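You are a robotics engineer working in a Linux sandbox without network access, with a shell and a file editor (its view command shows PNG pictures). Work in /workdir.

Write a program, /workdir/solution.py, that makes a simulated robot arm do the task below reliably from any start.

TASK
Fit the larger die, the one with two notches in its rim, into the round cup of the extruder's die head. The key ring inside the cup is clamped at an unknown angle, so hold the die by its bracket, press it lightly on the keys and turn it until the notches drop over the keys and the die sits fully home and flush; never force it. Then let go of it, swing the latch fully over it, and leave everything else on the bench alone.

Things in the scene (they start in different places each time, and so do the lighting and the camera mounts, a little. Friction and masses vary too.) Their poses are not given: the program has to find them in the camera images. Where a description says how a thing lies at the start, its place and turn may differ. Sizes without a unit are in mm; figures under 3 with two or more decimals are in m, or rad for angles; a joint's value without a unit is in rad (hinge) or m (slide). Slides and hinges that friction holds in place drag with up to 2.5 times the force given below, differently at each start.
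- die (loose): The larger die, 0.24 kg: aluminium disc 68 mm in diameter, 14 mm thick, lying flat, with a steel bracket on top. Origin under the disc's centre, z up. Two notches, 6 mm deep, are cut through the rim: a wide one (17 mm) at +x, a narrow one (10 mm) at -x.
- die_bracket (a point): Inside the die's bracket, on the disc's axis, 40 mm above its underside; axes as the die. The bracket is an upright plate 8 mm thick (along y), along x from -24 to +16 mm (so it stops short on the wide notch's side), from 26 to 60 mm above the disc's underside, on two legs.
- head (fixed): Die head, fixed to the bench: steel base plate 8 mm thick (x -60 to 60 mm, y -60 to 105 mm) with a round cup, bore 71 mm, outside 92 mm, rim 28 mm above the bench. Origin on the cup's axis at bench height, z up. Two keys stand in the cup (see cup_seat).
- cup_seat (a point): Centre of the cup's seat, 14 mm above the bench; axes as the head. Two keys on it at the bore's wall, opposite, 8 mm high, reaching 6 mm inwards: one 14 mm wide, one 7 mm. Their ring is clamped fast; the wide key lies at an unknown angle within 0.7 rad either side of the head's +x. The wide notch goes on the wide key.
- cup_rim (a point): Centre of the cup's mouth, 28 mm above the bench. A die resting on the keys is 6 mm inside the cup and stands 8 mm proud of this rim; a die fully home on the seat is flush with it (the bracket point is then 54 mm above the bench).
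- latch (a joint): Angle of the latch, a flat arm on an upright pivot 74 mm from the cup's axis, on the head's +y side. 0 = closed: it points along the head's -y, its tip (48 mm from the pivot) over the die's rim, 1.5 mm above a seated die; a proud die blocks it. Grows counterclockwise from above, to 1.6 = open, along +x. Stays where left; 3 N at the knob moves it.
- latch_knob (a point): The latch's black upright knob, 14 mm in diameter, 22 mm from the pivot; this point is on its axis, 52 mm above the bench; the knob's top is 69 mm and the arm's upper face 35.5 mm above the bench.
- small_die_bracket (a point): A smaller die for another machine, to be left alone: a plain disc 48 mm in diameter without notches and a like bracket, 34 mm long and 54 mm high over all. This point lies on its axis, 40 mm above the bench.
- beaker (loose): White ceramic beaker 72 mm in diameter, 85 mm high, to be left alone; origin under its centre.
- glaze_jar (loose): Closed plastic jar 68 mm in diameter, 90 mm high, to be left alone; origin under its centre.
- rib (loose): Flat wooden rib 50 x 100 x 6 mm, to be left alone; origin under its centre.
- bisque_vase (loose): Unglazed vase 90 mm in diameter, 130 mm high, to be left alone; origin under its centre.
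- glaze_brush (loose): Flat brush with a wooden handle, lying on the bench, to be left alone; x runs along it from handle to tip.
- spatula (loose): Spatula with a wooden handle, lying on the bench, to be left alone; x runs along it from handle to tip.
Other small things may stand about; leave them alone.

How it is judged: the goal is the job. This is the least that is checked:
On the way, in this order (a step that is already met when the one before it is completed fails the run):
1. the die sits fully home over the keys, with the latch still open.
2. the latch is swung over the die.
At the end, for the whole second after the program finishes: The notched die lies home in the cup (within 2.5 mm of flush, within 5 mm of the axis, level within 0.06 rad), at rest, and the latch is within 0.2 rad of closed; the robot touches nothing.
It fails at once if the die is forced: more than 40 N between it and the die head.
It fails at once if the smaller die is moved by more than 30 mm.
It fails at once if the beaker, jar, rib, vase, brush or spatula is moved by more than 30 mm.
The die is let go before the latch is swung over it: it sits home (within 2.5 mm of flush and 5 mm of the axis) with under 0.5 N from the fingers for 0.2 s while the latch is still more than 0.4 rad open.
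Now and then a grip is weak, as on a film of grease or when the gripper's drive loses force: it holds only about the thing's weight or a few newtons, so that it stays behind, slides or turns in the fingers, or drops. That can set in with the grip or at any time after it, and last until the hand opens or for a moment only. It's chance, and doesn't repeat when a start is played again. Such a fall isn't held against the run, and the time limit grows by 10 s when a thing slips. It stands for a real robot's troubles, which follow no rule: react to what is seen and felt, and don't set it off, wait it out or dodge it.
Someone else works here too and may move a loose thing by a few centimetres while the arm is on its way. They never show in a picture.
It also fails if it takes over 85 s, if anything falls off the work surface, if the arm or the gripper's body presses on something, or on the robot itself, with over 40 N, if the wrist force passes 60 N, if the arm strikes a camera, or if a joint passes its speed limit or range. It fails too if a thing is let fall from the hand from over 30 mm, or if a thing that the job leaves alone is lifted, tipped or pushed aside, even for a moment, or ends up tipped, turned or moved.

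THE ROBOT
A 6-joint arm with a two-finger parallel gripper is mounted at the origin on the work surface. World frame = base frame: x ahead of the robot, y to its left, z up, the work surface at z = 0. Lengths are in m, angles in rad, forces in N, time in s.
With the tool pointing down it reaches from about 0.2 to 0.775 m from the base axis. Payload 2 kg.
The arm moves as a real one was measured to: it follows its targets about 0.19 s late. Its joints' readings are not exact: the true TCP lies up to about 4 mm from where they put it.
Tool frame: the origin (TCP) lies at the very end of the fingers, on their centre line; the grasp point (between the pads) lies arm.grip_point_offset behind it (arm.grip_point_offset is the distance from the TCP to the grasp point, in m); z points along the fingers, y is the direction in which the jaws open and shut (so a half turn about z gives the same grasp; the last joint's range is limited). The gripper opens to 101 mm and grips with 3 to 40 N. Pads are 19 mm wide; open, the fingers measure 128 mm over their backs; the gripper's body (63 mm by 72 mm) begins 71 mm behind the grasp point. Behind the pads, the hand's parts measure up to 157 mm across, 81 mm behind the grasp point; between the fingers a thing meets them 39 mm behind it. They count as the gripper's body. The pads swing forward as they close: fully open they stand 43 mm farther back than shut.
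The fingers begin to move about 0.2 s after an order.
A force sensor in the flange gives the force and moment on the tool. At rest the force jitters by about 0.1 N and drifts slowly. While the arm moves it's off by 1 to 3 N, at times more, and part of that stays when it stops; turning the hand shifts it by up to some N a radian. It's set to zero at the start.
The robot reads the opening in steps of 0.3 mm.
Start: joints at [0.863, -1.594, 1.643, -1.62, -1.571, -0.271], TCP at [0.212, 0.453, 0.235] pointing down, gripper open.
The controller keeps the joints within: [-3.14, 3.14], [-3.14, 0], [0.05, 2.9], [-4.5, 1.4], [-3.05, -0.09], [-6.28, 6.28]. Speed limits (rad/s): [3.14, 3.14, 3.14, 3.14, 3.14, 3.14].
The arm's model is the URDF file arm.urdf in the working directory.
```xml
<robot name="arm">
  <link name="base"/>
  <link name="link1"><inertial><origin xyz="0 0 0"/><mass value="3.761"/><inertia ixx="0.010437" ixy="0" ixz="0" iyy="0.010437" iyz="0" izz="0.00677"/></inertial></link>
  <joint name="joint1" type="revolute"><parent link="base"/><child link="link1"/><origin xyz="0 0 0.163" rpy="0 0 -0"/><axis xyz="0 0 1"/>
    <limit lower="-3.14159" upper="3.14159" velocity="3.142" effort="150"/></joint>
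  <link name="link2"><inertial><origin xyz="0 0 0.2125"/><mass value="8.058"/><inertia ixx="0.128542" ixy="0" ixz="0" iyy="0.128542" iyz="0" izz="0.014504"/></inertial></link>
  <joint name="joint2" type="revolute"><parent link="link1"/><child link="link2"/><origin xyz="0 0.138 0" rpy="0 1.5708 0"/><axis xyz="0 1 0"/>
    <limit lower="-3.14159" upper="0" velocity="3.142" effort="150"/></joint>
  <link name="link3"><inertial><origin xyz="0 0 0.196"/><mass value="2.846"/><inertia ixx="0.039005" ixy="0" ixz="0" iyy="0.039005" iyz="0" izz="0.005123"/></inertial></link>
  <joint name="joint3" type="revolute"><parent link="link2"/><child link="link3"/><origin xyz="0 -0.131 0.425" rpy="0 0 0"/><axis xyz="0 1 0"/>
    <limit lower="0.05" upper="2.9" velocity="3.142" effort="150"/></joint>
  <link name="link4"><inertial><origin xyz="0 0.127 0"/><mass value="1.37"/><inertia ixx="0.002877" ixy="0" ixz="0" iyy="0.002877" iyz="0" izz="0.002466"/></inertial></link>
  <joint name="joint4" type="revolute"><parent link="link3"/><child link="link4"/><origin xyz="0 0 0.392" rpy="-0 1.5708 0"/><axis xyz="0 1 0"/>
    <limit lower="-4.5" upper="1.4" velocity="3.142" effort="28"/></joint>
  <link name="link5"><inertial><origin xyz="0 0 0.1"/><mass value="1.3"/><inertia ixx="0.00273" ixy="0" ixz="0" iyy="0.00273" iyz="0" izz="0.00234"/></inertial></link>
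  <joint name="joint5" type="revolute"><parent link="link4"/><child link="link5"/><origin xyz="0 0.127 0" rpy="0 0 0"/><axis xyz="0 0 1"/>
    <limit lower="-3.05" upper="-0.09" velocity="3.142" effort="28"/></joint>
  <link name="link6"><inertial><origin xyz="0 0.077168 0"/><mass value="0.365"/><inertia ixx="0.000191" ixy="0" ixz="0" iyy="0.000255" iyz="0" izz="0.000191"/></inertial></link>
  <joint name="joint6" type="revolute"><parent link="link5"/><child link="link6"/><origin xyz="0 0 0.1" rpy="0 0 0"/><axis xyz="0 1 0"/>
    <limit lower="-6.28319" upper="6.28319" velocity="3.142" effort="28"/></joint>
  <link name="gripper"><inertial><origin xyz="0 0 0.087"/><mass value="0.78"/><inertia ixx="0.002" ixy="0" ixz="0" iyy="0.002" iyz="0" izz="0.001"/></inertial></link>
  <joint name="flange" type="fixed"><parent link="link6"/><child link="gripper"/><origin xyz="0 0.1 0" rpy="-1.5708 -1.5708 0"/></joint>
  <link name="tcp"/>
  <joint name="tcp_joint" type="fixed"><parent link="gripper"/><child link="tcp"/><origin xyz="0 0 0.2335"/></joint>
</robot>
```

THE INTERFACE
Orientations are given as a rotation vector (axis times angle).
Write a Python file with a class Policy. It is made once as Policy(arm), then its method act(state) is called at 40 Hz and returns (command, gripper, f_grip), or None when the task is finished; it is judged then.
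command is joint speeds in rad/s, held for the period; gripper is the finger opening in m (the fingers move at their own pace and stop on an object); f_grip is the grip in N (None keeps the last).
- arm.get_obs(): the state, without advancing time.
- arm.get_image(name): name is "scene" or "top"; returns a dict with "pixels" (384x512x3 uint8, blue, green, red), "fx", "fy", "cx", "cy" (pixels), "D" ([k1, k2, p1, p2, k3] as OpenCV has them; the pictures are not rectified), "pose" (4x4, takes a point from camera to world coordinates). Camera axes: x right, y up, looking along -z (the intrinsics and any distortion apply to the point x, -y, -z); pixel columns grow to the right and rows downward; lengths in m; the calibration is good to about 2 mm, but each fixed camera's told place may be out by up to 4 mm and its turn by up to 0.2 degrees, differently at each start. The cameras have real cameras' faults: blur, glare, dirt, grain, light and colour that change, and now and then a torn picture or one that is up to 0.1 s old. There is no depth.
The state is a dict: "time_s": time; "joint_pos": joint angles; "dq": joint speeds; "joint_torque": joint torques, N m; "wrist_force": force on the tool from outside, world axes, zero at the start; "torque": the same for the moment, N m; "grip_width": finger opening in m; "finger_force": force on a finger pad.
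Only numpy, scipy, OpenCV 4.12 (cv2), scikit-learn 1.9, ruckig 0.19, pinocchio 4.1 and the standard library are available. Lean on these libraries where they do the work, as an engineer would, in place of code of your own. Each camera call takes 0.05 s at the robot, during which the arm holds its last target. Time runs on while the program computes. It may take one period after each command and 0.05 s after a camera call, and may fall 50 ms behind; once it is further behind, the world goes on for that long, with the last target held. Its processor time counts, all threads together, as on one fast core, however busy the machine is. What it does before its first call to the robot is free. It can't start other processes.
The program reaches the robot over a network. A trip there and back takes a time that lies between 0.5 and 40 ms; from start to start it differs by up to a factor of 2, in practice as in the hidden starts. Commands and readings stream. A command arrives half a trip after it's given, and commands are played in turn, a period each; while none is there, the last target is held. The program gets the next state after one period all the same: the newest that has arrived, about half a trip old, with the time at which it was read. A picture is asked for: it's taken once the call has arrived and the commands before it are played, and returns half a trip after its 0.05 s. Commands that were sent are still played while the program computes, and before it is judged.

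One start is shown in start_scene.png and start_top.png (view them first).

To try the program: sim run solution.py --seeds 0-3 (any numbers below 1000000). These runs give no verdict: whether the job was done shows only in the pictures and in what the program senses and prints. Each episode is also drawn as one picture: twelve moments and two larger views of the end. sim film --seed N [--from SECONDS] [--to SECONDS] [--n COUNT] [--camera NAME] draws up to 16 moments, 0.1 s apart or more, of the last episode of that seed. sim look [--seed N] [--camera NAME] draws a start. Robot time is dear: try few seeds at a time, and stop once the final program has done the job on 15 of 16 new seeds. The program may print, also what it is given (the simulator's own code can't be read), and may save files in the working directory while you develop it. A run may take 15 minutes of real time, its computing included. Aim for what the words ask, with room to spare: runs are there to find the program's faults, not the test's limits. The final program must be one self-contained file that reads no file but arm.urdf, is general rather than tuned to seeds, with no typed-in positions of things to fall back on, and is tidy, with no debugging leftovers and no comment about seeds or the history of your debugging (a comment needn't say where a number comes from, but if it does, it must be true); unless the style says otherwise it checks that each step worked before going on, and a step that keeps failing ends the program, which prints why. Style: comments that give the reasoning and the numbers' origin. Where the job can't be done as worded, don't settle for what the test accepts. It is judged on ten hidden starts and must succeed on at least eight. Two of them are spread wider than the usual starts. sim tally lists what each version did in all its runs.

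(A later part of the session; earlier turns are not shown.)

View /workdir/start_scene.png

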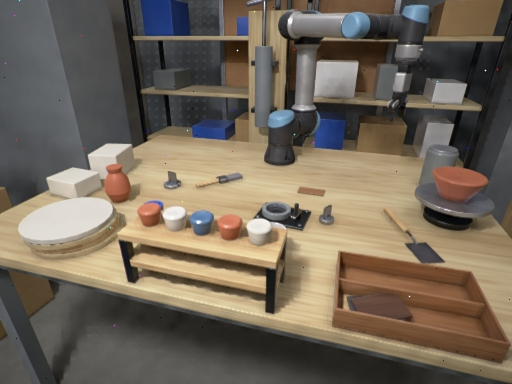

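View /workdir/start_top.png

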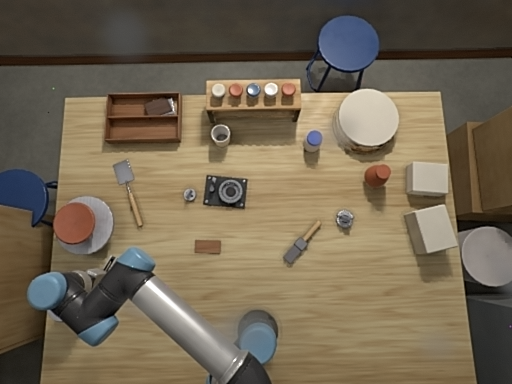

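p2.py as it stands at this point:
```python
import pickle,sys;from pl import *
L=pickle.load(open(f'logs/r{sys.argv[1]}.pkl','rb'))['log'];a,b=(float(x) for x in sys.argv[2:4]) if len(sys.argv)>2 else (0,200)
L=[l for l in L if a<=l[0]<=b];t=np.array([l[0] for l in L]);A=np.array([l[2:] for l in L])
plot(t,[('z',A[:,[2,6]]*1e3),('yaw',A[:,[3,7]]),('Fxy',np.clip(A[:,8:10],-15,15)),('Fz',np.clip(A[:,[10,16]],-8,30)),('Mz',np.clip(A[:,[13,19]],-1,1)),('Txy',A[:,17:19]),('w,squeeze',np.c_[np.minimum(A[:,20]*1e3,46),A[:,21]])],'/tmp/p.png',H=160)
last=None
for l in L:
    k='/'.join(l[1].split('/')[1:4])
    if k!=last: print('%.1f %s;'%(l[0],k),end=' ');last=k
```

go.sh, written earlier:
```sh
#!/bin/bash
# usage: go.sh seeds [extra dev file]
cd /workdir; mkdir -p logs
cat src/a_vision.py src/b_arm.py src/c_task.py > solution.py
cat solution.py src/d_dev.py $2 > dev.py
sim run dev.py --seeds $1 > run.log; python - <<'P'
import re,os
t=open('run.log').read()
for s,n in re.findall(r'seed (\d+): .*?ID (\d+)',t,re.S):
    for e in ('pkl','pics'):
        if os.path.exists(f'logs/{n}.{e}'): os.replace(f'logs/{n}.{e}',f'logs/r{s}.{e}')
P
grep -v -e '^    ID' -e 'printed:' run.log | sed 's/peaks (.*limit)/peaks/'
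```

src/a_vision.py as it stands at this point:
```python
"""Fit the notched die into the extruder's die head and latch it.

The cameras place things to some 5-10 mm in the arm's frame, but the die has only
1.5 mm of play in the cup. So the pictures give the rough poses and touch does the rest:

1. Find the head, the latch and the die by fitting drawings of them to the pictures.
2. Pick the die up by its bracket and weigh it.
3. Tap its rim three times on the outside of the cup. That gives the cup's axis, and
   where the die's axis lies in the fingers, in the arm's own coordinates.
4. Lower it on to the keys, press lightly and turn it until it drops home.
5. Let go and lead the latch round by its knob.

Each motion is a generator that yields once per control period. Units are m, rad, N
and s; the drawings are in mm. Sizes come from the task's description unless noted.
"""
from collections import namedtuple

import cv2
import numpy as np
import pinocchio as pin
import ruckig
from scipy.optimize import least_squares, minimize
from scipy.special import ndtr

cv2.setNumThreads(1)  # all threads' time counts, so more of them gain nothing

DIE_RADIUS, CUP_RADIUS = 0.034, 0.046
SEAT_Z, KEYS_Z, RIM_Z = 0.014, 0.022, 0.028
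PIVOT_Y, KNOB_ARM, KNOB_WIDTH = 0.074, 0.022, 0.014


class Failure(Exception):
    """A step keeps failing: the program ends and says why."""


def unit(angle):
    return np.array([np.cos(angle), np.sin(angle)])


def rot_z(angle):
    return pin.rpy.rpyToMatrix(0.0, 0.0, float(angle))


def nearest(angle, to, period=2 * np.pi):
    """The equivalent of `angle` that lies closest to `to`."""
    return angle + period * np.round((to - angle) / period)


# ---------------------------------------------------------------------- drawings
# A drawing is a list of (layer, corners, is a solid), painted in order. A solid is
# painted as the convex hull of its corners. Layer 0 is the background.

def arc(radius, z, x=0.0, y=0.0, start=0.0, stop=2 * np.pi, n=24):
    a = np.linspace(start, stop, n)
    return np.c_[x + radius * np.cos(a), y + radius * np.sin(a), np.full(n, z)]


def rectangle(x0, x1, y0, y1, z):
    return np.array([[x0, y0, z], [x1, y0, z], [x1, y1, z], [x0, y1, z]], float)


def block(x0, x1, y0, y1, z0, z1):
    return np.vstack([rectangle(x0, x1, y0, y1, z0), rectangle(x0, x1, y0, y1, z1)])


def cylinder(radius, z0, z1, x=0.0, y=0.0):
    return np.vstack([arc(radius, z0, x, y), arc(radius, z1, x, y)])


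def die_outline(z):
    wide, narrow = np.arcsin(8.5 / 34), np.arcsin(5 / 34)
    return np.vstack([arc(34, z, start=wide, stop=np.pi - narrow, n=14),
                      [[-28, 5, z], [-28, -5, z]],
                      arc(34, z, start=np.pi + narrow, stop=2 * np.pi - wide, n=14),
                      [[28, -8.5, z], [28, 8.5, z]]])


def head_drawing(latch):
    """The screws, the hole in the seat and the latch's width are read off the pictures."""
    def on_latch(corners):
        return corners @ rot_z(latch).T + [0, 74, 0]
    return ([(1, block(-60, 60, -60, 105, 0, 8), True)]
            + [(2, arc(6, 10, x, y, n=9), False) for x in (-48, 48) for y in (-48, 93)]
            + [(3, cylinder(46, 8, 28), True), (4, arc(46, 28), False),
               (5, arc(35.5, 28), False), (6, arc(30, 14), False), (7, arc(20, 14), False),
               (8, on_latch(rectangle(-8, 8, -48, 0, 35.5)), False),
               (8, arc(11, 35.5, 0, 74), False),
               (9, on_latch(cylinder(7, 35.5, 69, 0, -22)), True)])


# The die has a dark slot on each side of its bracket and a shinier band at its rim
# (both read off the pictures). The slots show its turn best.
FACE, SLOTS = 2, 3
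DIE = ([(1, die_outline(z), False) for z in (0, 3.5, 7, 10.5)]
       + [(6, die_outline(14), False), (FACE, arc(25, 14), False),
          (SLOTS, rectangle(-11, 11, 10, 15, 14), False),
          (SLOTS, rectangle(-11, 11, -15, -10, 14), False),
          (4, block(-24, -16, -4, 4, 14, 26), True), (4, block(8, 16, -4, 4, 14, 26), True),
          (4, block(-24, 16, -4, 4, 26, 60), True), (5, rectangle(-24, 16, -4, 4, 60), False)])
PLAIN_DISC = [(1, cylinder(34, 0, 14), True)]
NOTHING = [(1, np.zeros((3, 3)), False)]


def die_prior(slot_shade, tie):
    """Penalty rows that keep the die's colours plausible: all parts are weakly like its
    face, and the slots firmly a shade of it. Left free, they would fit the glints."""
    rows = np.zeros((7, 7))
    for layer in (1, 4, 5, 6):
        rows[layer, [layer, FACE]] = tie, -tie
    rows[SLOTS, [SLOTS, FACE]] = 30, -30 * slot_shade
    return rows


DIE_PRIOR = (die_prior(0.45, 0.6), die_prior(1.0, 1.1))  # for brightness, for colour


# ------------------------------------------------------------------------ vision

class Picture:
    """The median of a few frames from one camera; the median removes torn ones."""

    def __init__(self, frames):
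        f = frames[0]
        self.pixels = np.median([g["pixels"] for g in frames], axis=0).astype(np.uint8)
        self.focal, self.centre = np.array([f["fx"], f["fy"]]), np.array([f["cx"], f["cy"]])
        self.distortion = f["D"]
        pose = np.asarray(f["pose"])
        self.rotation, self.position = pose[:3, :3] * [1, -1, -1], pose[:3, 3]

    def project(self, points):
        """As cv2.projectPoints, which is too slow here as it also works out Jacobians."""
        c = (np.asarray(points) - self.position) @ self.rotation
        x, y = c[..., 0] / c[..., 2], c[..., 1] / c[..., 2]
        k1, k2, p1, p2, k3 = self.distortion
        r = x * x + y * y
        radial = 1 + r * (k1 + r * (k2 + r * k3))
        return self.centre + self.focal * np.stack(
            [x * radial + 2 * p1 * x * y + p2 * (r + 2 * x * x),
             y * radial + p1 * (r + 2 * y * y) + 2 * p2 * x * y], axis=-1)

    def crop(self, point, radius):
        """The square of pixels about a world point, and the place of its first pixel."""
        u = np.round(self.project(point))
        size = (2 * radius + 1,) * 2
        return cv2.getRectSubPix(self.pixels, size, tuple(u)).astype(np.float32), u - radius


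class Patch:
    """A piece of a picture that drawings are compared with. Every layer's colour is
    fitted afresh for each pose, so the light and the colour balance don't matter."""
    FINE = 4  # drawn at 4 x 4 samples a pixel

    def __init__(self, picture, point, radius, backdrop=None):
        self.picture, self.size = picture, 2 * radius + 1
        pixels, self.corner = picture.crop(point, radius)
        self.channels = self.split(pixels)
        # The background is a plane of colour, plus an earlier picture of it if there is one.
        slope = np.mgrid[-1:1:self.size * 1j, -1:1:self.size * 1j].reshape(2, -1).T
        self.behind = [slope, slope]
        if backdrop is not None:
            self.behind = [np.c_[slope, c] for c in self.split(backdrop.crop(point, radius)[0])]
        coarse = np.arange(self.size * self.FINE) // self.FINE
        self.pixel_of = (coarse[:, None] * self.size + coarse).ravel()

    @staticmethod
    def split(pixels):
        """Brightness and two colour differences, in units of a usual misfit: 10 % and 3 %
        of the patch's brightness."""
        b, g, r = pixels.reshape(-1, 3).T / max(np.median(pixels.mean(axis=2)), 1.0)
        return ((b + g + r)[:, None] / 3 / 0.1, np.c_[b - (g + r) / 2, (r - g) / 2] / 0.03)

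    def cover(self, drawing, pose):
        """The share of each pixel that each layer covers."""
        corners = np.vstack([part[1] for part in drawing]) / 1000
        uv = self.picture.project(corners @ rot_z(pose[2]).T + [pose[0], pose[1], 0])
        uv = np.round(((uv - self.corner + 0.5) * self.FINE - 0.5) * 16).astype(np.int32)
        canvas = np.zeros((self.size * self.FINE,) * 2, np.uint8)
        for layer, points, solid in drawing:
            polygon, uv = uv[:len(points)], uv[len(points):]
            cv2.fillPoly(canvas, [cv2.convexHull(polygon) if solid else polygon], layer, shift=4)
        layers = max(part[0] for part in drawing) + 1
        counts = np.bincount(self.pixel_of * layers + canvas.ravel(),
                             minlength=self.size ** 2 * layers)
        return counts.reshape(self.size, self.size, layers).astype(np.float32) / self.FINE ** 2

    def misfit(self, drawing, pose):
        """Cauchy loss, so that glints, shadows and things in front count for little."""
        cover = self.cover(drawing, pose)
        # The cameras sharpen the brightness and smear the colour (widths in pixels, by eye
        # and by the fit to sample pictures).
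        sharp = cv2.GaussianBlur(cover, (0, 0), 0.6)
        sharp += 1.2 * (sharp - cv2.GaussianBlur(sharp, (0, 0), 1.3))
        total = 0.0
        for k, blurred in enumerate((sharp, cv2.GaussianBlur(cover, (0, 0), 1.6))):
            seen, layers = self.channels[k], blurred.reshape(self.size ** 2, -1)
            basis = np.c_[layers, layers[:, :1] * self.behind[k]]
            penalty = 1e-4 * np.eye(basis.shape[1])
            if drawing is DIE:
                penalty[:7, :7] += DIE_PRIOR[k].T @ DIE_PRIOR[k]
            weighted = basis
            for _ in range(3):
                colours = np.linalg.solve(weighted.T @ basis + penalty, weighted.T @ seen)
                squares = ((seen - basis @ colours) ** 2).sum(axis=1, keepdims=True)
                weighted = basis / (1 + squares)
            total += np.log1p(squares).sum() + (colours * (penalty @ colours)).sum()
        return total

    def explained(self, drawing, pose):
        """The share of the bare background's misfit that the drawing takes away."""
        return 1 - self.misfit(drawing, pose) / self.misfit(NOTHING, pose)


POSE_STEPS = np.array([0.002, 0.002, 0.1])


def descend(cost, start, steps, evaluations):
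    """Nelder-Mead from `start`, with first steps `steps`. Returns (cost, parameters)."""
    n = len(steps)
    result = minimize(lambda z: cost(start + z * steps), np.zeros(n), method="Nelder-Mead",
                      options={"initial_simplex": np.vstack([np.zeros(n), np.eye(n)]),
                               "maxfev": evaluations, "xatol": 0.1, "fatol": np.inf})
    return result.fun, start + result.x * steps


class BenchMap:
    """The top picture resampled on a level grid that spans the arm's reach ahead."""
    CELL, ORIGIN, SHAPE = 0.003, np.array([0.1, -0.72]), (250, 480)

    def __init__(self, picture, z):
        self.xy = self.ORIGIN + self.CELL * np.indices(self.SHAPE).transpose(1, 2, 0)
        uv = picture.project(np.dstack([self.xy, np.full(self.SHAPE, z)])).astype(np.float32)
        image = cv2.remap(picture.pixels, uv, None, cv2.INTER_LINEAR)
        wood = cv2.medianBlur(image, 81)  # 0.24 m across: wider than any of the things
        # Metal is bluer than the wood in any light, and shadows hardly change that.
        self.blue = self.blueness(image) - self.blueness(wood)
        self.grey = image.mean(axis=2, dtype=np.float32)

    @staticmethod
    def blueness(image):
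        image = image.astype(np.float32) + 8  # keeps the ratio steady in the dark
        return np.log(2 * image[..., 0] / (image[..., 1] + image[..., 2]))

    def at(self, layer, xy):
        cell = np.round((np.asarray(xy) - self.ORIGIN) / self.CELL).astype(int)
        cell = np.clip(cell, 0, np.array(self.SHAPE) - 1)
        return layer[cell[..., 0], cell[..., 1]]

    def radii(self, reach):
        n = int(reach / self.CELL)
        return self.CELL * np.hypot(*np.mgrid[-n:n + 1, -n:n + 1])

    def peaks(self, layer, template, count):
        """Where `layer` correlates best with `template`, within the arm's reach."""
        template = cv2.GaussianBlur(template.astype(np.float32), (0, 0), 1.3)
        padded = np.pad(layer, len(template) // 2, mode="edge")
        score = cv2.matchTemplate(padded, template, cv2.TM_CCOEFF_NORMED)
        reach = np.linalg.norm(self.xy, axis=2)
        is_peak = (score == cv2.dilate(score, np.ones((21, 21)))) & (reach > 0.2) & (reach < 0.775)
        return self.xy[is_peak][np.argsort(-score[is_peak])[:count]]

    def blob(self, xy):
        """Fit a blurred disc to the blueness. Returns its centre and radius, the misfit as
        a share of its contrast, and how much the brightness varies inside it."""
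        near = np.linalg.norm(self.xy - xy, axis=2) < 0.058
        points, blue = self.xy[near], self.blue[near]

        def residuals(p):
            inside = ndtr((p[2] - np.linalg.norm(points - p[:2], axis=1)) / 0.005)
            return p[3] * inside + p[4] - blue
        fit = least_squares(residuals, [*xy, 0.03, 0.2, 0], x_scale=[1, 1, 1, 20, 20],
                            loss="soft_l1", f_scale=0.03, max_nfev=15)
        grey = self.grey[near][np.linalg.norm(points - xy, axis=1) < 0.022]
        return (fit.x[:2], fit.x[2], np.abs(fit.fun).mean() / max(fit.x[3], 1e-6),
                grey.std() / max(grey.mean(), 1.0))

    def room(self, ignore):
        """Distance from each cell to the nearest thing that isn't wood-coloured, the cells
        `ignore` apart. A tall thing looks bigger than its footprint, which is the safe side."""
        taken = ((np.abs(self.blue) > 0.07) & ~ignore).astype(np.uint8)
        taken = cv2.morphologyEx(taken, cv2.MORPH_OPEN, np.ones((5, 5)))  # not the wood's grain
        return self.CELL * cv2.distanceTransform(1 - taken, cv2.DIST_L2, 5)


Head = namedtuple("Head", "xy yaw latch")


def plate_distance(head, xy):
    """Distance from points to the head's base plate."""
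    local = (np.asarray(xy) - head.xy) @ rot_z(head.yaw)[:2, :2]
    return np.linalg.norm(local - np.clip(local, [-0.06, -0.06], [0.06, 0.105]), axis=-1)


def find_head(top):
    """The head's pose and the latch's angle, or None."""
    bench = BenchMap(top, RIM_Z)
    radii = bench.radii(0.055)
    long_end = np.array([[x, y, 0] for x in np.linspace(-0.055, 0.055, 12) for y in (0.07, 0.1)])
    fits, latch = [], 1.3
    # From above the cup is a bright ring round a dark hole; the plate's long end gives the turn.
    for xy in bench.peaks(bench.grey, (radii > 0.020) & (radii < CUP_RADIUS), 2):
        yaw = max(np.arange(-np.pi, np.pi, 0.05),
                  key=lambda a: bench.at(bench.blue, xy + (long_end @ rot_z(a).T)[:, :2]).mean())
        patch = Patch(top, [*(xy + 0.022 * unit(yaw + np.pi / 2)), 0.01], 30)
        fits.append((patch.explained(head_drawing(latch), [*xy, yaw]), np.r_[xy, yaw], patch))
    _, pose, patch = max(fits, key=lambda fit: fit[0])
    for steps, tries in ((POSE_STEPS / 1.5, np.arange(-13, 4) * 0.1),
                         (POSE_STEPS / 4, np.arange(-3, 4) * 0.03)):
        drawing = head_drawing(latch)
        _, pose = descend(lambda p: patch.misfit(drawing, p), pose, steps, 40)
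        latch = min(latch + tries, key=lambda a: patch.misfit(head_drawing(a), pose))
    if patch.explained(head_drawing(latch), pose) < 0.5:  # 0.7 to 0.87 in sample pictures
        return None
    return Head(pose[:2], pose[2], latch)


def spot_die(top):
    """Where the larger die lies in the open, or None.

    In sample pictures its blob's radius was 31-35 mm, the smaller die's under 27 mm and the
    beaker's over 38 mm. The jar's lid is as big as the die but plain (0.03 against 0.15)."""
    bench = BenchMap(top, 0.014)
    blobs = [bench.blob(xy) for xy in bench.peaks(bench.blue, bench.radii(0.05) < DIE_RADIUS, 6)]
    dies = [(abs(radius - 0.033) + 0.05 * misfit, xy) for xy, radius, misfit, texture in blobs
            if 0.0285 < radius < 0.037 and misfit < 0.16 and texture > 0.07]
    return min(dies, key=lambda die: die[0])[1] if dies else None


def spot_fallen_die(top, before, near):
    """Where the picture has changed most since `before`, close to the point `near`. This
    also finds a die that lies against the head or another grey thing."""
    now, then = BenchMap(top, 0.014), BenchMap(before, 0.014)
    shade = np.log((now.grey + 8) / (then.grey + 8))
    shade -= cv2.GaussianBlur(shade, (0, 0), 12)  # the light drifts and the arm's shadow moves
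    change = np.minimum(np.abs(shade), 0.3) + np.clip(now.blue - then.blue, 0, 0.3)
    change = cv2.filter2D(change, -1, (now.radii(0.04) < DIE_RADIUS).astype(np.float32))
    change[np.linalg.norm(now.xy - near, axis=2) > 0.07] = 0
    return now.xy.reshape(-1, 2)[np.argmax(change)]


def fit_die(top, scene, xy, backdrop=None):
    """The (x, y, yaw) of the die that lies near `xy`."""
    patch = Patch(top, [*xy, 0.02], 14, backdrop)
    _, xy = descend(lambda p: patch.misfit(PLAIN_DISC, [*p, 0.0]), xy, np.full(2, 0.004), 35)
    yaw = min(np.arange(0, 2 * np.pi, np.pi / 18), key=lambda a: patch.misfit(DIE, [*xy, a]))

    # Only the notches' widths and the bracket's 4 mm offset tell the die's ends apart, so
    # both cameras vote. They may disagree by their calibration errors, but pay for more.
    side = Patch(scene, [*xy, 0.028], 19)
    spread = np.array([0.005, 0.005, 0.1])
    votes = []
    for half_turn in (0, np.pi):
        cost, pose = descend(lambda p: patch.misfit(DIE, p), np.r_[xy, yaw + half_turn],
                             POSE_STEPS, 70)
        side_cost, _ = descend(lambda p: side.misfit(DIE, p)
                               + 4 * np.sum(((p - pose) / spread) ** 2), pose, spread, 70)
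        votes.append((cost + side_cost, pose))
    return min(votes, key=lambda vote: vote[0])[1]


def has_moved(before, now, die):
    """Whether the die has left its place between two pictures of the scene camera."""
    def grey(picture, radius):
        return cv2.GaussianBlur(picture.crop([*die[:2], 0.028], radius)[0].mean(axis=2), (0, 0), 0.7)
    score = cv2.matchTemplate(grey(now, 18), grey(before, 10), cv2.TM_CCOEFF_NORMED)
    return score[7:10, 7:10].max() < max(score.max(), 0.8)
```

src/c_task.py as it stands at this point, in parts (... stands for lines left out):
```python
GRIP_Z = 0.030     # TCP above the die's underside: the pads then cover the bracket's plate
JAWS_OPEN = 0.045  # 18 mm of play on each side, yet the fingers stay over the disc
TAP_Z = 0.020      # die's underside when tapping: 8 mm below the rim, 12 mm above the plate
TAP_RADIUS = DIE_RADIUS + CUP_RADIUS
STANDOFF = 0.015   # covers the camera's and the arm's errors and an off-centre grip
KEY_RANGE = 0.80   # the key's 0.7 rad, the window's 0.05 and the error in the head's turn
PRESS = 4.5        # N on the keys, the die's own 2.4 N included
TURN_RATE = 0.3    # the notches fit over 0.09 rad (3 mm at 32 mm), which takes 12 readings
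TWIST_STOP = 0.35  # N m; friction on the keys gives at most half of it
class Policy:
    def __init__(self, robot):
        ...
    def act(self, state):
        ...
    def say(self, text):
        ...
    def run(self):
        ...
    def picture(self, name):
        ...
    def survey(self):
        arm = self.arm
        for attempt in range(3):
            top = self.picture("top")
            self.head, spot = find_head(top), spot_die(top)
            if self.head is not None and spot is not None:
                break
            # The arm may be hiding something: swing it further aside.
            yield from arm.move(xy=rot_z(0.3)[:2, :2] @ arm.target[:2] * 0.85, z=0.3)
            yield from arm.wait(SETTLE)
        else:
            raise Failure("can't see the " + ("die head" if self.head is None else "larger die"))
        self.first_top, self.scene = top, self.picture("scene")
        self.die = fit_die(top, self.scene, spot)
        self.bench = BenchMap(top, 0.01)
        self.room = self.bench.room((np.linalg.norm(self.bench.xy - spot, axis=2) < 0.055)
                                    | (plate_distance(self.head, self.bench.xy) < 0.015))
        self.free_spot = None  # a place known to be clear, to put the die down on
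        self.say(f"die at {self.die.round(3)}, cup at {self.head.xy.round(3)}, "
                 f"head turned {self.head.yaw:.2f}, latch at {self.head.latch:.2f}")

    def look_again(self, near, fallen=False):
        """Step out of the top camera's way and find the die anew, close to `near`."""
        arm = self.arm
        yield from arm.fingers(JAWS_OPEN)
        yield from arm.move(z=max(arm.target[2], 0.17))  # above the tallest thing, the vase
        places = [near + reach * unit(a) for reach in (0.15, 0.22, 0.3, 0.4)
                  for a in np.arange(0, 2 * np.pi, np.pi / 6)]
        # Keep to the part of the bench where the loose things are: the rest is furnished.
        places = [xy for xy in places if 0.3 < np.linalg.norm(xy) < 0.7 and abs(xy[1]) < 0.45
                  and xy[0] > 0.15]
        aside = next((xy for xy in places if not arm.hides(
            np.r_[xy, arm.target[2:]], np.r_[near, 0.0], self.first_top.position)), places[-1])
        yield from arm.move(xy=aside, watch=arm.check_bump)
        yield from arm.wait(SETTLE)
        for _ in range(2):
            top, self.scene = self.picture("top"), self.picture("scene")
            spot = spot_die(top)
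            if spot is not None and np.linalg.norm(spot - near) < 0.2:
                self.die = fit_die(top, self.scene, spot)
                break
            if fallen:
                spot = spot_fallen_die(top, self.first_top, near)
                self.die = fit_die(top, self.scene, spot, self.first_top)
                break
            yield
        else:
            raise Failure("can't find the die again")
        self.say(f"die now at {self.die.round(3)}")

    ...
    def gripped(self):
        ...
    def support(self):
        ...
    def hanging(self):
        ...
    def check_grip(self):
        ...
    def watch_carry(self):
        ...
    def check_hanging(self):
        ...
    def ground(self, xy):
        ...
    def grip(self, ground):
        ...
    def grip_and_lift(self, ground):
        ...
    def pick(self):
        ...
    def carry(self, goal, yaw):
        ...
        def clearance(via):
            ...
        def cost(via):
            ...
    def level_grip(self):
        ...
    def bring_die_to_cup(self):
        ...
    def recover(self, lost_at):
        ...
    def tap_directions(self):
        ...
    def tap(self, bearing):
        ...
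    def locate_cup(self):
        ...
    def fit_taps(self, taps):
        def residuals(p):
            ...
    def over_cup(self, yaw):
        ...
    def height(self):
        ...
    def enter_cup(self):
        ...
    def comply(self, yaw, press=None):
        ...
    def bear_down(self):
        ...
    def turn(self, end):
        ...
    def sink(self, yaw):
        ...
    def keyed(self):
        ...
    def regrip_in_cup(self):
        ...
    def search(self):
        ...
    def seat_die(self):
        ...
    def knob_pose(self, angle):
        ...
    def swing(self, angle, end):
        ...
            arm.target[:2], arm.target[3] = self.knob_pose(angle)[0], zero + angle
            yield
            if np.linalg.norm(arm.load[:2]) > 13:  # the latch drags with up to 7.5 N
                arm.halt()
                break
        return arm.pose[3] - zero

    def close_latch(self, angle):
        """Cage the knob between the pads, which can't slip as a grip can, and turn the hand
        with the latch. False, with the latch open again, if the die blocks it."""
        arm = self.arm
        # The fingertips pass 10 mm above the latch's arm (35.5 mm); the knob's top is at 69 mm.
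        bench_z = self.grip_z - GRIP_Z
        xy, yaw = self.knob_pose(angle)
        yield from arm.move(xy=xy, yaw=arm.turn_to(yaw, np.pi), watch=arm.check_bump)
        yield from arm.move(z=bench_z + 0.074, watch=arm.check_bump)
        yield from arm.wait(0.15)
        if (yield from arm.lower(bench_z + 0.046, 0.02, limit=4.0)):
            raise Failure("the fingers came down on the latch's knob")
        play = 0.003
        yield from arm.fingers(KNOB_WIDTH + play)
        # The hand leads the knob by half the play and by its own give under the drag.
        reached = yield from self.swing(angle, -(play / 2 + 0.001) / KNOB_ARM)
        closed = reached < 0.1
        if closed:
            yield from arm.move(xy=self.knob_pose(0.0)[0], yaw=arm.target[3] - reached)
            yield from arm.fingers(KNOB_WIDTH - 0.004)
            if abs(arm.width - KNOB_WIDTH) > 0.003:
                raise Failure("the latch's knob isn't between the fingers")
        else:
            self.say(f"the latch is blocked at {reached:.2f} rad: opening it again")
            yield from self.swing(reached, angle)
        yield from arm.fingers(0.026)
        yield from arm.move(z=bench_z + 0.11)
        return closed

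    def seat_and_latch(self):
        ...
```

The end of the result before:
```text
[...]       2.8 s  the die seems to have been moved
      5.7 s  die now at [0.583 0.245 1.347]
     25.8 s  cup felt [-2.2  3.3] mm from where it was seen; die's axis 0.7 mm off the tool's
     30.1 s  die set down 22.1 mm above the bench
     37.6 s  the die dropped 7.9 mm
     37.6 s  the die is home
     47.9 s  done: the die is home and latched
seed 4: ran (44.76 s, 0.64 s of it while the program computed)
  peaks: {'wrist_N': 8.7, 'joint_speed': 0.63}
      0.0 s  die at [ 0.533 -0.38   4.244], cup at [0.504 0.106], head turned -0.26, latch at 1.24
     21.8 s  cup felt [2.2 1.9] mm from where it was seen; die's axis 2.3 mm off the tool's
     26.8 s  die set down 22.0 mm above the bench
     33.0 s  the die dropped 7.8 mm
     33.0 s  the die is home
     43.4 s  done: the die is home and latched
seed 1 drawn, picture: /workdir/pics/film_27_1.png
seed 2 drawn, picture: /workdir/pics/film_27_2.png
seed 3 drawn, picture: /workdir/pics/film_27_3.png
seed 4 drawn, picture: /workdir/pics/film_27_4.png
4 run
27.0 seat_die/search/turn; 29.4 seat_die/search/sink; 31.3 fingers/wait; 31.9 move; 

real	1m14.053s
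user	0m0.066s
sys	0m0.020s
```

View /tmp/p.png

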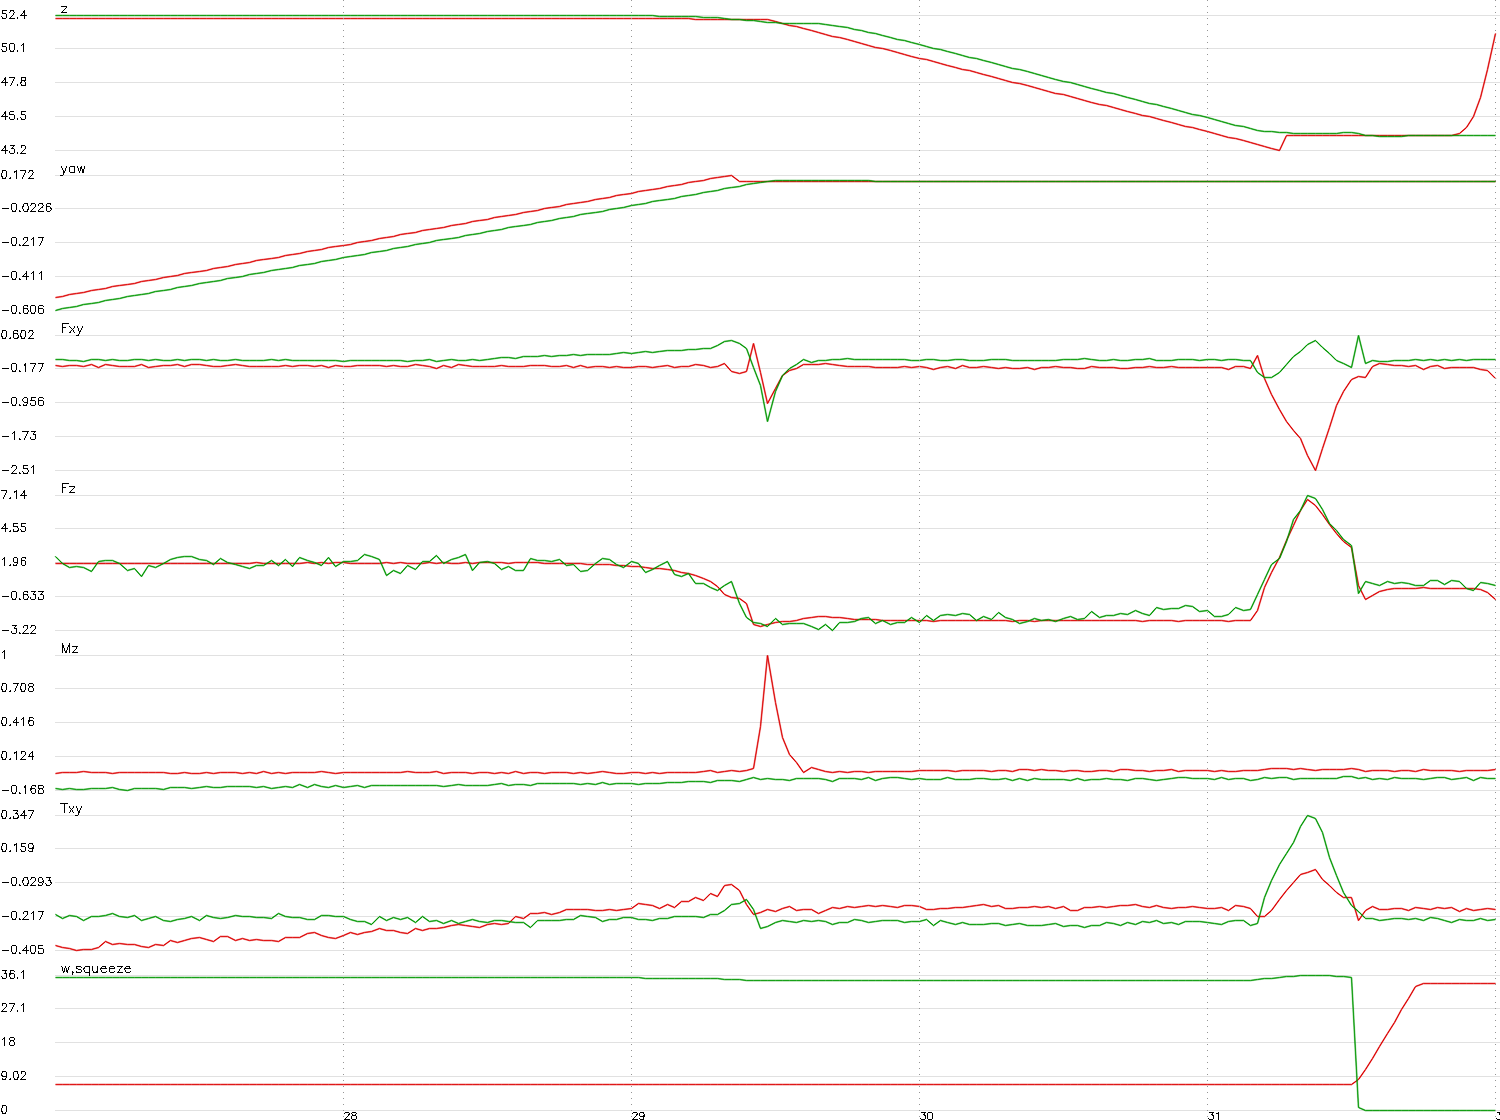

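```bash
cd /workdir; cat > t7.py <<'E'
import sys,pickle;sys.path.insert(0,'src')
from a_vision import *
P=[Picture(pickle.load(open('logs/r1.pics','rb'))[0][2])]+[Picture(pickle.load(open(f'data/s{s}.pkl','rb'))['top'][:3]) for s in range(20)]
for top in P:
    h=find_head(top);p=Patch(top,[*(h.xy+.022*unit(h.yaw+1.57)),.01],30)
    c=np.array([p.misfit(head_drawing(a),[*h.xy,h.yaw]) for a in np.arange(0,1.65,.1)]);print(round(h.latch,2),(c-c.min()).round().astype(int))
E
python t7.py
```

```text
0.3 [16 10  8  0  6 15 29 40 52 45 33 22  9  6 14 32 43]
1.47 [35 40 31 30 34 37 51 65 73 80 80 75 52 33  7  0 19]
0.36 [16 10  8  0  6 15 28 39 51 43 32 20  7  5 13 31 43]
1.4 [145 140 136 121 107 105 119 143 163 159 148 121  91  44   0  35  78]
1.3 [102 108 107 101  94  93 116 134 137 144 125  92  53   0  36  73 110]
1.24 [ 83  86  86  86  97 110 119 122 114  91  65  36   2   0  40  74  96]
1.27 [ 58  59  57  58  66  84 107 121 122 102  73  35   6   0  24  55  79]
1.37 [117 113 105  96  95 106 129 139 151 155 133 102  64  19   0  55  94]
1.47 [ 77  80  90  91  96 107 117 114 108 109 109 108  89  45   4   0  30]
1.26 [120 117 111 108 123 142 160 174 186 151 103  64   8   0  53  98 143]
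1.44 [110 109 100  84  74  78  89  97 102 107 106  91  69  45   2   0  30]
1.1 [ 53  50  56  64  69  84  91  93  81  52  19   0  36  70  94 109 103]
1.47 [104 103 100  94  98 103 106 104 108 104 104  92  69  42  13   0  27]
1.17 [128 132 137 145 157 167 176 177 162 127  80  32   0  60 116 144 164]
1.47 [76 74 68 66 67 75 81 85 84 87 84 84 71 44 12  0 29]
1.43 [ 57  54  58  59  65  81  92  97 101  95  90  78  64  37   0   4  34]
1.17 [ 91  96 101 108 114 125 135 141 133 104  71  24   0  40  80 124 135]
1.1 [ 86  85  86  92 108 113 124 126 111  74  38   0  20  57  93 110 115]
1.26 [ 96  86  76  68  67  74  85 101 102  95  67  34   0   2  37  65  87]
1.33 [ 69  65  62  63  71  85 100 114 128 123  96  70  40   0  18  50  89]
1.33 [ 92  88  98 102 108 128 148 154 157 147 122  81  45   0  12  53  79]
```

```bash
cd /workdir; python - <<'E'
t=open('src/a_vision.py').read()
a=t.index("    for steps, tries in");b=t.index("def spot_die")
t=t[:a]+'''    for steps in (POSE_STEPS / 1.5, POSE_STEPS / 4):
        drawing = head_drawing(latch)
        _, pose = descend(lambda p: patch.misfit(drawing, p), pose, steps, 40)
        latch = latch_angle(patch, pose)
    if patch.explained(head_drawing(latch), pose) < 0.5:  # 0.7 to 0.87 in sample pictures
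        return None
    return Head(pose[:2], pose[2], latch)


'''+t[b:]
t=t.replace('''def find_head(top):''','''def head_patch(top, xy, yaw):
    return Patch(top, [*(xy + 0.022 * unit(yaw + np.pi / 2)), 0.01], 30)


def latch_angle(patch, pose):
    """The angle of a latch that is open: below about 0.7 rad it would be over the cup."""
    return min(np.arange(0.7, 1.61, 0.05), key=lambda a: patch.misfit(head_drawing(a), pose))


def find_head(top):''').replace("patch = Patch(top, [*(xy + 0.022 * unit(yaw + np.pi / 2)), 0.01], 30)","patch = head_patch(top, xy, yaw)")
open('src/a_vision.py','w').write(t)

t=open('src/c_task.py').read()
t=t.replace('''    def look_again(self, near, fallen=False):
        """Step out of the top camera's way and find the die anew, close to `near`."""
        arm = self.arm
        yield from arm.fingers(JAWS_OPEN)
''','''    def step_aside(self, near):
        """Rise, and move just far enough for the top camera to see the point `near`."""
        arm = self.arm
''').replace('''        yield from arm.wait(SETTLE)
        for _ in range(2):
            top, self''','''        yield from arm.wait(SETTLE)

    def look_again(self, near, fallen=False):
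        """Find the die anew, close to `near`."""
        yield from self.arm.fingers(JAWS_OPEN)
        yield from self.step_aside(near)
        for _ in range(2):
            top, self''')
t=t[:t.index("    def close_latch")]+'''    def close_latch(self):
        """Cage the knob between the pads, which can't slip as a grip can, and turn the hand
        with the latch. False, with the latch open again, if the die blocks it."""
        arm, angle = self.arm, self.head.latch
        xy, yaw = self.knob_pose(angle)
        arm.opening = 0.034  # 10 mm of play on each side of the knob
        yield from arm.move(xy=xy, yaw=arm.turn_to(yaw, np.pi), watch=arm.check_bump)
        # From just over the knob's top (69 mm) to 10 mm above the latch's arm (35.5 mm).
        yield from arm.move(z=0.075, watch=arm.check_bump)
        yield from arm.wait(0.15)
        if (yield from arm.lower(0.046, 0.02, limit=4.0)):
            raise Mishap("the fingers came down on the latch's knob")
        play = 0.003
        yield from arm.fingers(KNOB_WIDTH + play)
        # The hand leads the knob by half the play and by its own give under the drag, so
        # it aims that far past zero and then comes back to feel for the knob there.
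        reached = yield from self.swing(angle, -(play / 2 + 0.001) / KNOB_ARM)
        closed = reached < 0.08
        if closed:
            yield from arm.move(xy=self.knob_pose(0.0)[0], yaw=arm.target[3] - reached)
            yield from arm.fingers(KNOB_WIDTH - 0.006)
            if not KNOB_WIDTH - 0.004 < arm.width < KNOB_WIDTH + 0.002:
                raise Mishap("the latch's knob isn't between the fingers")
        else:
            self.say(f"the latch is blocked at {reached:.2f} rad: opening it again")
            yield from self.swing(reached, angle + play / KNOB_ARM / 2)
        yield from arm.fingers(0.026)
        yield from arm.move(z=CLEAR_Z)
        return closed

    def latch(self):
        for _ in range(3):
            try:
                return (yield from self.close_latch())
            except Mishap as why:
                self.say(why)
            yield from self.arm.fingers(0.026)
            yield from self.step_aside(self.head.xy)
            xy, yaw, _ = self.head
            angle = latch_angle(head_patch(self.picture("top"), xy, yaw), [*xy, yaw])
            self.head = self.head._replace(latch=angle)
        raise Failure("can't get hold of the latch's knob")

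    def seat_and_latch(self):
        arm = self.arm
        for _ in range(2):
            yield from self.seat_die()
            self.say("the die is home")
            yaw = arm.target[3]
            yield from arm.fingers(0.034)
            if arm.width < 0.03:
                raise Failure("the fingers won't open")
            yield from arm.move(z=CLEAR_Z, watch=arm.check_bump)
            if (yield from self.latch()):
                yield from self.step_aside(self.head.xy)
                return
            yield from arm.move(xy=self.over_cup(yaw), yaw=yaw, watch=arm.check_bump)
            yield from self.grip(KEYS_Z)
            self.sense *= -1
        raise Failure("the die stands proud and blocks the latch")
'''
t=t.replace("TAP_Z = ","CLEAR_Z = 0.10     # fingertips clear of the knob (69 mm) and of a proud die's bracket (82 mm)\nTAP_Z = ",1)
open('src/c_task.py','w').write(t)
E
cat > f1.py <<'E'
_fd=fit_die
def fit_die(*a,**k): return _fd(*a,**k)+[0,0,np.pi]
_sd=_P.seat_die
def seat_die(s):
    yield from _sd(s)
    print('KEYED', (yield from s.keyed()), s.time)
_P.seat_die=seat_die
E
./go.sh 1 f1.py; python p2.py 1 24 60
```

View /tmp/p.png

```text
seed 1: ran (60.2 s, 0.59 s of it while the program computed)
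  peaks: {'wrist_N': 8.84, 'joint_speed': 0.63}
      0.0 s  die at [ 0.57  -0.376  4.478], cup at [0.536 0.064], head turned 0.27, latch at 1.30
     20.7 s  cup felt [ 1.1 -7.2] mm from where it was seen; die's axis -7.8 mm off the tool's
     24.9 s  die set down 22.1 mm above the bench
     31.7 s  no drop over the keys' range: trying the die the other way round
     43.1 s  the die dropped 7.8 mm
    KEYED True 46.725
     46.7 s  the die is home
     58.9 s  done: the die is home and latched
seed 1 drawn, picture: /workdir/pics/film_28_1.png
1 run
24.0 enter_cup/lower; 24.9 seat_die/seat_die/search; 31.7 seat_die/seat_die/regrip_in_cup; 33.0 seat_die/seat_die/move; 38.0 seat_die/seat_die/wait; 38.4 seat_die/seat_die/lower; 39.0 seat_die/seat_die/search; 43.1 seat_die/keyed; 46.3 seat_die/keyed/move; 46.7 fingers/wait; 47.3 move; 47.9 latch/close_latch/move; 49.1 latch/close_latch/wait; 49.2 latch/close_latch/lower; 51.2 latch/close_latch/fingers; 51.7 latch/close_latch/swing; 54.7 latch/close_latch/move; 55.1 latch/close_latch/fingers; 56.1 latch/close_latch/move; 56.8 step_aside/move; 58.4 step_aside/wait; 58.9 ;
```

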